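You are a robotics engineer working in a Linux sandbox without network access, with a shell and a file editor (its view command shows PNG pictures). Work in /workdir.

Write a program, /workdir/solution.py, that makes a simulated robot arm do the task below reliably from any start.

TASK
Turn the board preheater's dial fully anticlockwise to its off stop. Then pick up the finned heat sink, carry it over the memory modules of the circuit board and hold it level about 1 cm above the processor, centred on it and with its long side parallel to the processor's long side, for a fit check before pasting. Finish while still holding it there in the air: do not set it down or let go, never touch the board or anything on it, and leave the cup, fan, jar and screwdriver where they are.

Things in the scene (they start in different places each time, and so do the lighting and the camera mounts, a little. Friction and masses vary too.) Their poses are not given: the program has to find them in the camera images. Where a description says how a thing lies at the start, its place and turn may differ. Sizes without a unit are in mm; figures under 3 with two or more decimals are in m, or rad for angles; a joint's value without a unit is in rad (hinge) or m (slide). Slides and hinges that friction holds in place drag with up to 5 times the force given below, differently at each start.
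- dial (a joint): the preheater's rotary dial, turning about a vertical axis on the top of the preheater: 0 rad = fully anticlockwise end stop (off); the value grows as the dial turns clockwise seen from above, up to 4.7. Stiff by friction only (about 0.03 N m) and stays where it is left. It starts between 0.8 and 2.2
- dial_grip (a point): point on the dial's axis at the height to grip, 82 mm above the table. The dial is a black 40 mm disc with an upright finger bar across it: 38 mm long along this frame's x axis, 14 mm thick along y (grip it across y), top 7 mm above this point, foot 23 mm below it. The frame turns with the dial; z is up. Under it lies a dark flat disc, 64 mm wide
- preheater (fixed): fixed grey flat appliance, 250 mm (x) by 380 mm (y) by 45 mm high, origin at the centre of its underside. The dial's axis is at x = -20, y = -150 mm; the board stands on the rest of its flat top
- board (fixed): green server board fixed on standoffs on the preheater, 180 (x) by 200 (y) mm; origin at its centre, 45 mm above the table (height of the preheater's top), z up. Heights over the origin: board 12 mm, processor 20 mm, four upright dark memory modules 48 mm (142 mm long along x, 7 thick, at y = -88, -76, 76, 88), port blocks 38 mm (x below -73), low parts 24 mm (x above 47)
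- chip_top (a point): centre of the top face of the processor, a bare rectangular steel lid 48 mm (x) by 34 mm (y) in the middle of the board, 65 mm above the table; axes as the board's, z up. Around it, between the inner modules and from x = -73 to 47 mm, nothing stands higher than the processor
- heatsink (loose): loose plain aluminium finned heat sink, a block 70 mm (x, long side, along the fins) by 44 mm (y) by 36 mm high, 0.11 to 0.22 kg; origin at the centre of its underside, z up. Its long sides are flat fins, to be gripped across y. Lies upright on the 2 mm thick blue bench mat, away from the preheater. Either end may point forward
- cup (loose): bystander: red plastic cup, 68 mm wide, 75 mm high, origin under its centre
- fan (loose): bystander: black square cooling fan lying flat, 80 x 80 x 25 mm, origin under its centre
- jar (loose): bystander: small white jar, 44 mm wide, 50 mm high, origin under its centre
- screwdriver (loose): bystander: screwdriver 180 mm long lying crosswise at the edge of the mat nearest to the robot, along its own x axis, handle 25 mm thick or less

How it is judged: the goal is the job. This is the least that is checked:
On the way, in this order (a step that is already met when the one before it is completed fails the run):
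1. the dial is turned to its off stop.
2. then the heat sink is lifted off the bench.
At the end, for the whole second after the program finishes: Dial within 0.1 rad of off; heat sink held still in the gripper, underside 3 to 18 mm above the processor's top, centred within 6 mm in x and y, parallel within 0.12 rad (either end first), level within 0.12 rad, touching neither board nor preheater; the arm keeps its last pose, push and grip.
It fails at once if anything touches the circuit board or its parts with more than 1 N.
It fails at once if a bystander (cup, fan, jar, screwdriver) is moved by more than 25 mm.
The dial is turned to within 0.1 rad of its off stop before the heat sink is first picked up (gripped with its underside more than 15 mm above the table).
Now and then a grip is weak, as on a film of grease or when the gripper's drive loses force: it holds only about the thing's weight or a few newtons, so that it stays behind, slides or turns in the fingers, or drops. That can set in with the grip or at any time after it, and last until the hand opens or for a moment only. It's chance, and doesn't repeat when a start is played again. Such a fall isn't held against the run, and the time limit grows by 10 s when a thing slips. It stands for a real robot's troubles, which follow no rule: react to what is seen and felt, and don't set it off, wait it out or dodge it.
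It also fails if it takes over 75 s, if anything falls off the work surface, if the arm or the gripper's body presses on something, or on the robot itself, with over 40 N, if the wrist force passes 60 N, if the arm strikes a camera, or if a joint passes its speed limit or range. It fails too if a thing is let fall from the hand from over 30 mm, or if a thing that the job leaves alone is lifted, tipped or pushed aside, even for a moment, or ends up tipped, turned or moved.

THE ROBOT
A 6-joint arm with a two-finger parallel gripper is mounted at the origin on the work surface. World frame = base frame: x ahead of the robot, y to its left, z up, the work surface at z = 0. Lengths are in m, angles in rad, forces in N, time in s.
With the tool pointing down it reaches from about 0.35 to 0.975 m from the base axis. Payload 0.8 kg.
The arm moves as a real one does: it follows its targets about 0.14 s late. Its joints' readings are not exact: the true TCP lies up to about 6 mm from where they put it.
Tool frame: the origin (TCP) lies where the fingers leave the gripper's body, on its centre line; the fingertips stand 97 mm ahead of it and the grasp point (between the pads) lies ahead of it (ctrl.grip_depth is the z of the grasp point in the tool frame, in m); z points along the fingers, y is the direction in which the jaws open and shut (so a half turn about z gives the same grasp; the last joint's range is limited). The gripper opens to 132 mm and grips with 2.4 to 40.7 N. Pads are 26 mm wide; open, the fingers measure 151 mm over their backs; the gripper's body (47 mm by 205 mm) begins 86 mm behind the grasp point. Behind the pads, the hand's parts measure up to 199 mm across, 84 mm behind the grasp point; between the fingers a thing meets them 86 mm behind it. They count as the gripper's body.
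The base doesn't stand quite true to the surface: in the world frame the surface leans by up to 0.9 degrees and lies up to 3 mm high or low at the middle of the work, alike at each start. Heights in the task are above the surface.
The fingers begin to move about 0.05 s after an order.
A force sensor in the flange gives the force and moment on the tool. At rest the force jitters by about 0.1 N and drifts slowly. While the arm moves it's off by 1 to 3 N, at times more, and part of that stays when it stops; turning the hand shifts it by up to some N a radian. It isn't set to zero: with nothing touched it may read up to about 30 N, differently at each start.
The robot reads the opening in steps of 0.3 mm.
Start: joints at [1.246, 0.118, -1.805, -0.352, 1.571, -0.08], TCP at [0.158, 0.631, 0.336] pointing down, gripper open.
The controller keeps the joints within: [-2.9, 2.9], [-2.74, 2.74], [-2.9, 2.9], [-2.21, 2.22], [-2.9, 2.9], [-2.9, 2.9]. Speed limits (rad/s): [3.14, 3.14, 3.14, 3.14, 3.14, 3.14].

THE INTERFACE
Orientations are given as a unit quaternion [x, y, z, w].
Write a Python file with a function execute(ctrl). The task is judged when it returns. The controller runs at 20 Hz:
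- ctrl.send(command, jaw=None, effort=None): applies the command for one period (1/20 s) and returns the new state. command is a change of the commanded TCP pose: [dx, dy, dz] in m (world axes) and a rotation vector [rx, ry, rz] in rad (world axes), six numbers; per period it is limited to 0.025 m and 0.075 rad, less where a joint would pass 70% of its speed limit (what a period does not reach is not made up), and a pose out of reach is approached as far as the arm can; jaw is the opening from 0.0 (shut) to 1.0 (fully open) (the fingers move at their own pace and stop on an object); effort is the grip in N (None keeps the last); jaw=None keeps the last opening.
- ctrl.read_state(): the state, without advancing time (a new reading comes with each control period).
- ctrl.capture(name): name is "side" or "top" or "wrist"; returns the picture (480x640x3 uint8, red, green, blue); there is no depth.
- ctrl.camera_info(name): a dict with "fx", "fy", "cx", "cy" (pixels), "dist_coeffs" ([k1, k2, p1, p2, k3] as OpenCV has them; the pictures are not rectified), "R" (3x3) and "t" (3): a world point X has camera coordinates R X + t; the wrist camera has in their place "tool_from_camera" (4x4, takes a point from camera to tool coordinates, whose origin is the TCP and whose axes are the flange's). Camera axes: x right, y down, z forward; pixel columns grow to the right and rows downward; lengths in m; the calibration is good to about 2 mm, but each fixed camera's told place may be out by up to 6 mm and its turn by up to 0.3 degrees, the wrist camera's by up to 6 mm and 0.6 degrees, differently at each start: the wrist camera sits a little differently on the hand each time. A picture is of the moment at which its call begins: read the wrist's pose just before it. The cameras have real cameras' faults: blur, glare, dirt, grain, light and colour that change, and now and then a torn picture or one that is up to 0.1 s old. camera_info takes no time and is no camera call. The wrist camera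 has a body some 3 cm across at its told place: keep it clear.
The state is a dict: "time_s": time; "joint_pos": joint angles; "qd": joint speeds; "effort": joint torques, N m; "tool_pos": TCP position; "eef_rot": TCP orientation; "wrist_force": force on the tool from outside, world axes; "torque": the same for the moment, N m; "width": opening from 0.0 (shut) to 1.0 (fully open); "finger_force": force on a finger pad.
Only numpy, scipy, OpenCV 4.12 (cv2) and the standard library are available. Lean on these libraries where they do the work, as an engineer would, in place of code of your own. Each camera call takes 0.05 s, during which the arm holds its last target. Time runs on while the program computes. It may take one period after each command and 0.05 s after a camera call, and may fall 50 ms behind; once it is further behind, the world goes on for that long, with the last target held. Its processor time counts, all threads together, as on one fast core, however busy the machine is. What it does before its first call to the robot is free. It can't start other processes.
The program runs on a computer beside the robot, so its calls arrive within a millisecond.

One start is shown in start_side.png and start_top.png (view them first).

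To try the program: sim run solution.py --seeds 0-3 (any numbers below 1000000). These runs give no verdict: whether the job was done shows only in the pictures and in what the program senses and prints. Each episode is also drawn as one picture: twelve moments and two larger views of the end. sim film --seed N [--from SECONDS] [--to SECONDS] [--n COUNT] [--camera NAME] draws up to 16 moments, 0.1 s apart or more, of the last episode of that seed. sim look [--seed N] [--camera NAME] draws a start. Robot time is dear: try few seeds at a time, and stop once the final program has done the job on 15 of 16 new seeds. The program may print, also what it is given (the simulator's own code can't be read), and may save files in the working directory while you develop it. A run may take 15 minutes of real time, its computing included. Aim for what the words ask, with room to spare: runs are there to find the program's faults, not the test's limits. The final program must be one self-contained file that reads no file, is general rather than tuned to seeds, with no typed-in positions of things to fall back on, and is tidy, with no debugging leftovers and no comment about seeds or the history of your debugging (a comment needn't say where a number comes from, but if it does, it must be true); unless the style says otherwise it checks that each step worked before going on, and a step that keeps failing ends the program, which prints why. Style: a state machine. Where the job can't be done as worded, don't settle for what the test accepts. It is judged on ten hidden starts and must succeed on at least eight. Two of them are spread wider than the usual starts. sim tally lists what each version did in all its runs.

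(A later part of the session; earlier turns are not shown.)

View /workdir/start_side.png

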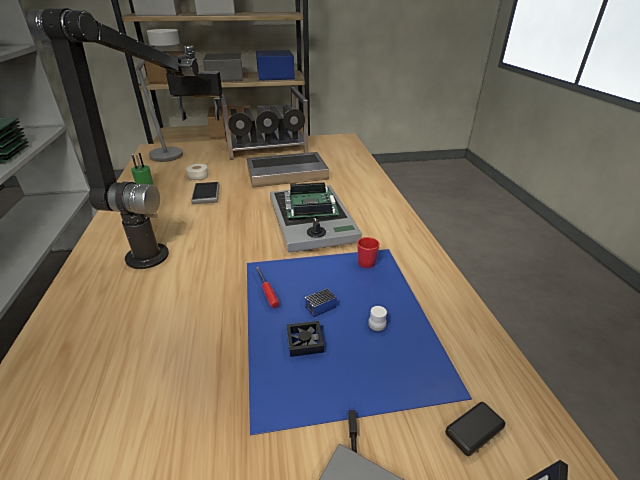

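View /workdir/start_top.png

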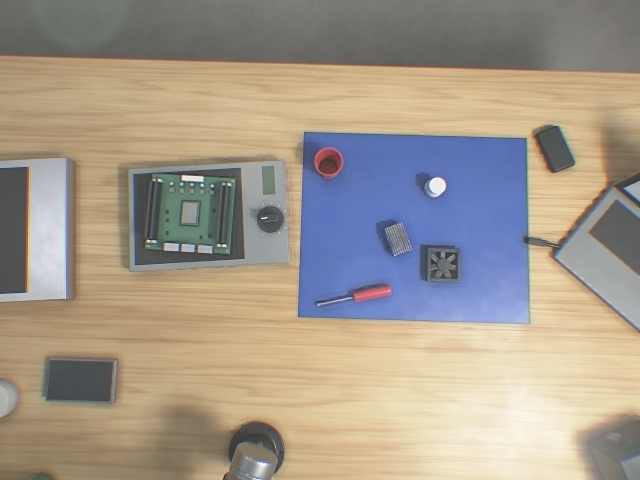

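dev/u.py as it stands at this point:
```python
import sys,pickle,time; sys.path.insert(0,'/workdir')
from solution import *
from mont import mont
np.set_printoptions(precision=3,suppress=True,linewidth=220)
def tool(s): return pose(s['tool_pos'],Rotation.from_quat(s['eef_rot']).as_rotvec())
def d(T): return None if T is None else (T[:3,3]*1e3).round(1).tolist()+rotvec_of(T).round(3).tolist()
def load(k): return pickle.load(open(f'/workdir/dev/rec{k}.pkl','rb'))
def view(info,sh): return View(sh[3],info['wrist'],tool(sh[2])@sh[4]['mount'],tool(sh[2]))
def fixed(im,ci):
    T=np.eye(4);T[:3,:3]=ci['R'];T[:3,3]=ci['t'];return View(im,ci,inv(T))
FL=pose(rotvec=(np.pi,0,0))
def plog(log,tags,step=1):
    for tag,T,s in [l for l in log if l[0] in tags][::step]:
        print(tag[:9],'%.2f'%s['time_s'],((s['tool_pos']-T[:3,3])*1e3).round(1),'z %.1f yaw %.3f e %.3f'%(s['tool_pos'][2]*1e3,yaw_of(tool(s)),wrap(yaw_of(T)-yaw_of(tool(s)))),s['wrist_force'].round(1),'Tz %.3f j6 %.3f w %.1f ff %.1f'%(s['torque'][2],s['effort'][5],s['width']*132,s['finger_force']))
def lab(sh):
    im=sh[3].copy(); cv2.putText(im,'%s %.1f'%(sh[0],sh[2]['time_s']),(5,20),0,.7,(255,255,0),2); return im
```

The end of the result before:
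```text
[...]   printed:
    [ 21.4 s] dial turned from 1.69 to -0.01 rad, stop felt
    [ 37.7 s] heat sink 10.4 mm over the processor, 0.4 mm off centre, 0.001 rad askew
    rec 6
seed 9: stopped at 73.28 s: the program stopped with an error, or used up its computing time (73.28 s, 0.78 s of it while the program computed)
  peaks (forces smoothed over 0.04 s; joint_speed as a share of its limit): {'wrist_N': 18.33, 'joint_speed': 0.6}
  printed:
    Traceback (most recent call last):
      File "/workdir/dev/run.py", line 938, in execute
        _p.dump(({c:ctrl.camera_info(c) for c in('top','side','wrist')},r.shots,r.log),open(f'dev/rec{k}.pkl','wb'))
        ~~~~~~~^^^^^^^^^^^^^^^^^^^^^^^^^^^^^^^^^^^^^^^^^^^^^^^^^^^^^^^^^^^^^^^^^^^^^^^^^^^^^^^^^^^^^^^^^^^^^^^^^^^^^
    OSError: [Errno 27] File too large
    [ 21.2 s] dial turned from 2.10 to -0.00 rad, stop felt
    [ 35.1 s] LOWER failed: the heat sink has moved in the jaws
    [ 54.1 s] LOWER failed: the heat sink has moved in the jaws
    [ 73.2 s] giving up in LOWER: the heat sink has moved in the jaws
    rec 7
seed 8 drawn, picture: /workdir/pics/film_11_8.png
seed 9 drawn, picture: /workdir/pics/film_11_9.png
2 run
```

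```bash
cd /workdir; ls -la dev/rec*; cat > dev/a9.py <<'E'
from u import *
U=pickle._Unpickler(open('dev/rec7.pkl','rb'))
try: U.load()
except Exception as e: print(repr(e))
al=[x for st in U.metastack+[U.stack] for x in st]
info=[x for x in al if isinstance(x,dict) and 'wrist' in x][0]; shots=[x for x in al if isinstance(x,tuple) and len(x)==5 and isinstance(x[0],str)]
shots=[s for s in shots if s[2]['time_s']<45]
pickle.dump((info,shots,[]),open('dev/part7.pkl','wb'))
w=[s for s in shots if s[0] in('lift','carry','lower')]; H=w[0][4]['held']
h=Hold([view(info,s) for s in shots if s[0]=='grip_sink'][:3],H); print([ROW_OFFSETS[r].mean() for r in h.in_place])
for s in w:
    c=comb_clarity(view(info,s),H); print(s[0],round(s[2]['time_s'],2),(c*h.in_place).max(1),(c*~h.in_place).max(1),ROW_OFFSETS[c.argmax(1)])
out=[lab(s) for s in (w[0],w[-6],w[-1])]
info,shots,log=load(5); plog([l for l in log if l[2]['time_s']<30.2 and l[2]['time_s']>27],['grip_sink'],2);plog(log,['turn_dial'],4)
g=[s for s in shots if s[0]=='grip_sink']; out+=[lab(s) for s in ([s for s in shots if s[0]=='find_sink'][0],g[0],g[-1])]
mont(out)
for k in (4,5,6):
    info,shots,log=load(k);J=shots[-1][4];print(d(inv(info['wrist']['tool_from_camera'])@J['mount']),[d(J[k]) for k in('scale','chip','sink')],d(J['held']@FL),d(J['htop']@FL))
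E
python3 dev/a9.py; mv dev/part7.pkl dev/rec7.pkl
```

View /workdir/dev/m.png

```text
-rw-r--r-- 1 agent agent 41983203 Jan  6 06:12 dev/rec0.pkl
-rw-r--r-- 1 agent agent 42037389 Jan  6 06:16 dev/rec1.pkl
-rw-r--r-- 1 agent agent 39196839 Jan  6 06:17 dev/rec2.pkl
-rw-r--r-- 1 agent agent 41017582 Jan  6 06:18 dev/rec3.pkl
-rw-r--r-- 1 agent agent 56733433 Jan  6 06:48 dev/rec4.pkl
-rw-r--r-- 1 agent agent 58649989 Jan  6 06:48 dev/rec5.pkl
-rw-r--r-- 1 agent agent 56717861 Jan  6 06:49 dev/rec6.pkl
-rw-r--r-- 1 agent agent 67108864 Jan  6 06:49 dev/rec7.pkl
EOFError()
[np.float64(2.0), np.float64(7.0), np.float64(6.0)]
lift 28.32 [6.104 0.88  5.581] [0.53  0.916 0.389] [  2 -10   6]
lift 28.62 [5.859 1.171 4.902] [0.566 0.918 0.388] [2 7 6]
lift 28.93 [6.482 0.811 0.804] [0.565 1.193 0.227] [  1 -10   5]
lift 29.23 [4.125 2.977 1.435] [0.408 1.705 0.45 ] [1 6 5]
lift 29.52 [4.005 3.41  1.87 ] [0.816 1.596 0.161] [1 6 6]
lift 29.82 [4.568 3.205 2.671] [0.551 1.914 0.335] [1 6 6]
carry 30.12 [3.93  3.181 2.957] [0.611 1.636 0.328] [1 6 6]
carry 30.43 [5.079 3.285 3.728] [0.648 1.638 0.659] [1 7 6]
carry 30.73 [2.718 2.744 2.107] [0.606 1.131 0.17 ] [1 6 6]
carry 31.02 [2.266 2.993 2.676] [0.125 1.501 0.27 ] [2 6 6]
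carry 31.32 [4.137 8.335 5.318] [0.333 2.507 1.442] [2 6 6]
carry 31.62 [1.147 2.907 3.291] [0.014 1.47  0.683] [1 7 6]
carry 31.93 [0.833 3.708 2.696] [0.149 0.51  0.108] [2 7 6]
carry 32.23 [0.848 3.421 2.376] [0.151 0.167 0.214] [1 6 7]
carry 32.52 [1.925 6.193 4.227] [0.693 0.193 0.192] [1 7 7]
carry 32.83 [1.835 5.324 3.154] [0.175 0.352 0.309] [1 7 7]
carry 33.12 [1.329 6.642 3.994] [0.224 0.32  0.43 ] [1 6 7]
carry 33.42 [1.207 6.835 3.776] [0.1   0.146 0.365] [0 6 7]
carry 33.48 [1.428 7.237 3.982] [0.104 0.228 0.456] [0 6 6]
carry 33.52 [1.169 7.005 3.885] [0.168 0.327 0.329] [1 6 7]
lower 33.73 [1.212 6.69  3.599] [0.146 0.216 0.265] [1 6 7]
lower 34.02 [0.91  5.242 4.39 ] [0.083 0.368 0.509] [1 7 6]
lower 34.33 [0.518 0.507 3.118] [0.147 2.367 0.268] [ 0 13  6]
lower 34.62 [0.151 2.53  1.911] [0.204 0.203 0.801] [10  6  7]
lower 34.92 [0.266 0.94  1.285] [0.187 4.445 0.561] [ 1 14  6]
lower 34.98 [0.212 1.144 0.939] [0.3   4.476 0.591] [-9 15  6]
lower 35.02 [0.358 1.148 0.919] [0.257 3.987 0.731] [ 2 16  6]
grip_sink 27.03 [-0.2 -0.7  7.6] z 162.0 yaw 1.102 e 0.000 [-5.3  0.7 -0.6] Tz -0.063 j6 0.073 w 60.1 ff 0.0
grip_sink 27.13 [-0.2 -0.7  7.9] z 152.2 yaw 1.102 e 0.000 [-5.6  1.1 -1.4] Tz -0.055 j6 0.065 w 60.1 ff 0.0
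grip_sink 27.23 [-0.3 -0.6  7.7] z 142.3 yaw 1.102 e 0.000 [-5.5  0.8 -0.7] Tz -0.071 j6 0.033 w 60.1 ff 0.0
grip_sink 27.33 [-0.3 -0.7  7.2] z 132.7 yaw 1.102 e 0.000 [-4.5  0.6 -1.3] Tz -0.050 j6 0.114 w 60.1 ff 0.0
grip_sink 27.43 [-0.3 -0.6  6.3] z 123.9 yaw 1.102 e 0.000 [-4.6  0.5 -1.8] Tz -0.064 j6 0.078 w 60.1 ff 0.0
grip_sink 27.53 [-0.3 -0.6  5.2] z 116.5 yaw 1.102 e 0.000 [-5.5  0.4 -0.7] Tz -0.061 j6 0.050 w 60.1 ff 0.0
grip_sink 27.63 [-0.3 -0.6  3.7] z 110.6 yaw 1.102 e -0.000 [-5.8 -0.1 -0.9] Tz -0.063 j6 0.110 w 60.1 ff 0.0
grip_sink 27.73 [-0.4 -0.6  2. ] z 106.7 yaw 1.102 e 0.000 [-5.3  0.1 -1.1] Tz -0.058 j6 0.071 w 60.1 ff 0.0
grip_sink 27.83 [-0.3 -0.6  0.5] z 104.9 yaw 1.102 e 0.000 [-5.4 -0.1 -0.6] Tz -0.063 j6 0.096 w 60.1 ff 0.0
grip_sink 27.93 [-0.1 -0.7  0.3] z 104.7 yaw 1.102 e 0.000 [-5.4  0.3 -0.4] Tz -0.062 j6 0.058 w 60.1 ff 0.0
grip_sink 28.03 [-0.2 -0.7  0.2] z 104.6 yaw 1.102 e 0.000 [-5.7  0.1 -1. ] Tz -0.070 j6 0.055 w 60.1 ff 0.0
grip_sink 28.13 [-0.1 -0.8  0.2] z 104.6 yaw 1.102 e 0.000 [-5.4  0.1 -1.1] Tz -0.059 j6 0.084 w 47.2 ff 0.0
grip_sink 28.23 [-0.1 -0.7  0.2] z 104.6 yaw 1.102 e -0.000 [-5.4  0.1 -0.8] Tz -0.062 j6 0.076 w 43.7 ff 29.9
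grip_sink 28.33 [-0.1 -0.7  0.2] z 104.6 yaw 1.102 e 0.000 [-5.8 -0.1 -0.6] Tz -0.064 j6 0.030 w 43.7 ff 29.9
grip_sink 28.58 [-0.2 -0.8  0.1] z 104.5 yaw 1.101 e 0.000 [-5.6 -0.  -1.2] Tz -0.063 j6 0.062 w 48.2 ff 0.0
grip_sink 28.68 [-0.1 -0.8  0.2] z 104.6 yaw 1.101 e 0.000 [-5.6  0.  -0.9] Tz -0.061 j6 0.102 w 58.5 ff 0.0
grip_sink 28.78 [-0.1 -0.8  0.1] z 104.5 yaw 1.102 e 0.000 [-5.2  0.2 -1.1] Tz -0.066 j6 0.049 w 59.7 ff 0.0
grip_sink 28.88 [-0.4 -0.6 -0.2] z 104.2 yaw 1.102 e 0.000 [-5.   0.2 -0.8] Tz -0.067 j6 0.075 w 60.1 ff 0.0
grip_sink 28.98 [-0.7 -0.5 -0.7] z 103.7 yaw 1.102 e 0.000 [-5.8  0.1 -1.2] Tz -0.070 j6 0.077 w 60.1 ff 0.0
grip_sink 29.08 [-0.6 -0.5 -3.4] z 103.8 yaw 1.102 e 0.000 [-5.3  0.7 -0.8] Tz -0.068 j6 0.077 w 60.1 ff 0.0
grip_sink 29.18 [ -2.   -0.1 -12.2] z 103.2 yaw 1.101 e 0.000 [-5.   0.3 -1.5] Tz -0.057 j6 0.097 w 60.1 ff 0.0
grip_sink 29.28 [ -2.9   0.5 -17.8] z 110.3 yaw 1.102 e -0.000 [-5.8 -0.8 -2.5] Tz -0.062 j6 0.052 w 60.1 ff 0.0
grip_sink 29.38 [ -3.6   0.5 -19.7] z 124.5 yaw 1.101 e 0.000 [-5.5  0.5 -1.5] Tz -0.055 j6 0.123 w 60.1 ff 0.0
grip_sink 29.48 [ -4.1   0.9 -21.8] z 140.7 yaw 1.102 e -0.000 [-4.6  0.6 -2. ] Tz -0.061 j6 0.095 w 60.1 ff 0.0
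grip_sink 29.58 [ -3.4   0.5 -21.2] z 160.0 yaw 1.102 e 0.000 [-6.2 -0.2 -2.2] Tz -0.063 j6 0.098 w 60.1 ff 0.0
grip_sink 29.68 [ -3.2   0.6 -20.3] z 178.3 yaw 1.102 e -0.000 [-4.6  0.2 -1.7] Tz -0.064 j6 0.093 w 60.1 ff 0.0
grip_sink 29.78 [ -3.1   0.4 -18.1] z 195.1 yaw 1.102 e 0.000 [-4.2 -0.5 -0.7] Tz -0.056 j6 0.049 w 60.1 ff 0.0
grip_sink 29.88 [ -2.8   0.3 -14.6] z 209.2 yaw 1.102 e 0.000 [-4.9 -0.4 -0.7] Tz -0.058 j6 0.088 w 60.1 ff 0.0
grip_sink 29.98 [-1.8 -0.  -8.7] z 220.6 yaw 1.102 e -0.000 [-5.1 -0.3 -1.2] Tz -0.059 j6 0.098 w 60.1 ff 0.0
turn_dial 16.55 [0.1 1.9 0.7] z 167.1 yaw -1.520 e -0.010 [ 0.5  4.2 -1. ] Tz -0.032 j6 -0.026 w 13.8 ff 29.9
turn_dial 16.75 [0.1 1.9 0.7] z 167.1 yaw -1.500 e 0.020 [ 0.1  4.2 -0.4] Tz -0.134 j6 -0.189 w 13.8 ff 29.9
turn_dial 16.95 [0.  1.9 0.7] z 167.1 yaw -1.446 e 0.024 [-1.1  4.8  0.8] Tz -0.151 j6 -0.215 w 13.8 ff 29.9
turn_dial 17.15 [-0.1  1.8  0.7] z 167.1 yaw -1.356 e 0.050 [-2.8  4.8  2. ] Tz -0.151 j6 -0.208 w 13.8 ff 29.9
turn_dial 17.35 [-0.2  1.8  0.6] z 167.1 yaw -1.190 e 0.079 [-5.6  5.5  5.4] Tz -0.174 j6 -0.192 w 13.8 ff 29.9
turn_dial 17.55 [-0.4  1.7  0.6] z 167.0 yaw -0.994 e 0.083 [-9.4  5.7  7.7] Tz -0.178 j6 -0.205 w 13.8 ff 29.9
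turn_dial 17.75 [-0.6  1.6  0.6] z 167.0 yaw -0.794 e 0.083 [-11.4   4.9  11. ] Tz -0.192 j6 -0.198 w 13.8 ff 30.0
turn_dial 17.95 [-0.7  1.5  0.5] z 167.0 yaw -0.595 e 0.083 [-14.7   5.4  12.9] Tz -0.190 j6 -0.180 w 13.8 ff 30.0
turn_dial 18.15 [-0.8  1.3  0.5] z 167.0 yaw -0.438 e 0.046 [-16.3   4.9  14.3] Tz -0.193 j6 -0.214 w 13.8 ff 30.0
turn_dial 18.35 [-0.9  1.2  0.5] z 166.9 yaw -0.360 e 0.023 [-17.1   3.9  13.7] Tz -0.192 j6 -0.235 w 13.8 ff 30.0
turn_dial 18.55 [-0.9  1.2  0.5] z 166.9 yaw -0.307 e 0.020 [-18.2   4.2  14.7] Tz -0.189 j6 -0.197 w 13.8 ff 30.0
turn_dial 18.75 [-0.9  1.   0.5] z 166.9 yaw -0.257 e 0.020 [-18.8   4.3  15.3] Tz -0.194 j6 -0.192 w 13.8 ff 30.0
turn_dial 18.95 [-0.9  0.8  0.5] z 167.0 yaw -0.219 e 0.032 [-18.8   4.3  15.6] Tz -0.498 j6 -0.567 w 13.8 ff 30.0
turn_dial 19.15 [-0.9  0.5 -0.4] z 166.1 yaw -0.202 e -0.013 [-5.1  4.4 -1.6] Tz -0.065 j6 0.087 w 26.7 ff 0.0
turn_dial 19.35 [-0.5  2.  -0.4] z 166.0 yaw -0.205 e -0.009 [-4.1  4.6 -1.9] Tz -0.067 j6 0.071 w 34.0 ff 0.0
turn_dial 19.55 [-0.7  1.2 -1.1] z 166.0 yaw -0.209 e -0.005 [-4.2  4.8 -1.5] Tz -0.067 j6 0.107 w 34.0 ff 0.0
turn_dial 19.75 [ -3.6   2.6 -12.8] z 169.6 yaw -0.210 e -0.004 [-4.5  4.4 -2.3] Tz -0.073 j6 0.103 w 34.0 ff 0.0
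turn_dial 19.95 [ -2.1   2.5 -13.8] z 194.3 yaw -0.210 e -0.004 [-4.   4.4 -2.5] Tz -0.070 j6 0.096 w 34.0 ff 0.0
turn_dial 20.15 [-1.8  2.5 -9.8] z 217.4 yaw -0.210 e -0.004 [-4.   5.  -1.1] Tz -0.067 j6 0.118 w 34.0 ff 0.0
[1.3, 0.7, 0.3, -0.002, -0.001, -0.002] [[548.8, 48.5, 52.6, 0.001, -0.003, -0.01], [550.2, 242.9, 72.8, 0.001, -0.003, -0.052], [575.2, -306.8, 39.7, 0.024, 0.023, -1.652]] [0.2, 0.0, 72.1, -0.0, 0.0, 0.0] [-0.3, 0.0, 72.1, -0.0, 0.0, 0.0]
[-0.5, 2.0, 0.6, 0.003, 0.006, 0.001] [[512.4, -1.5, 43.7, 0.008, 0.004, -0.259], [577.0, 182.0, 65.0, 0.008, 0.004, -0.295], [663.7, -210.1, 32.9, 0.018, -0.029, 1.103]] [1.2, 0.0, 72.0, -0.0, 0.0, 0.0] [0.0, 0.0, 72.0, -0.0, 0.0, 0.0]
[2.2, -0.0, 0.0, 0.003, 0.0, -0.004] [[662.6, -28.0, 49.3, 0.001, 0.004, 0.088], [667.0, 167.9, 69.4, 0.001, 0.004, 0.102], [459.3, -162.1, 39.6, -0.012, -0.018, -1.193]] [-0.0, 0.0, 72.2, -0.0, 0.0, 0.0] [-0.7, 0.0, 72.2, -0.0, 0.0, 0.0]
```

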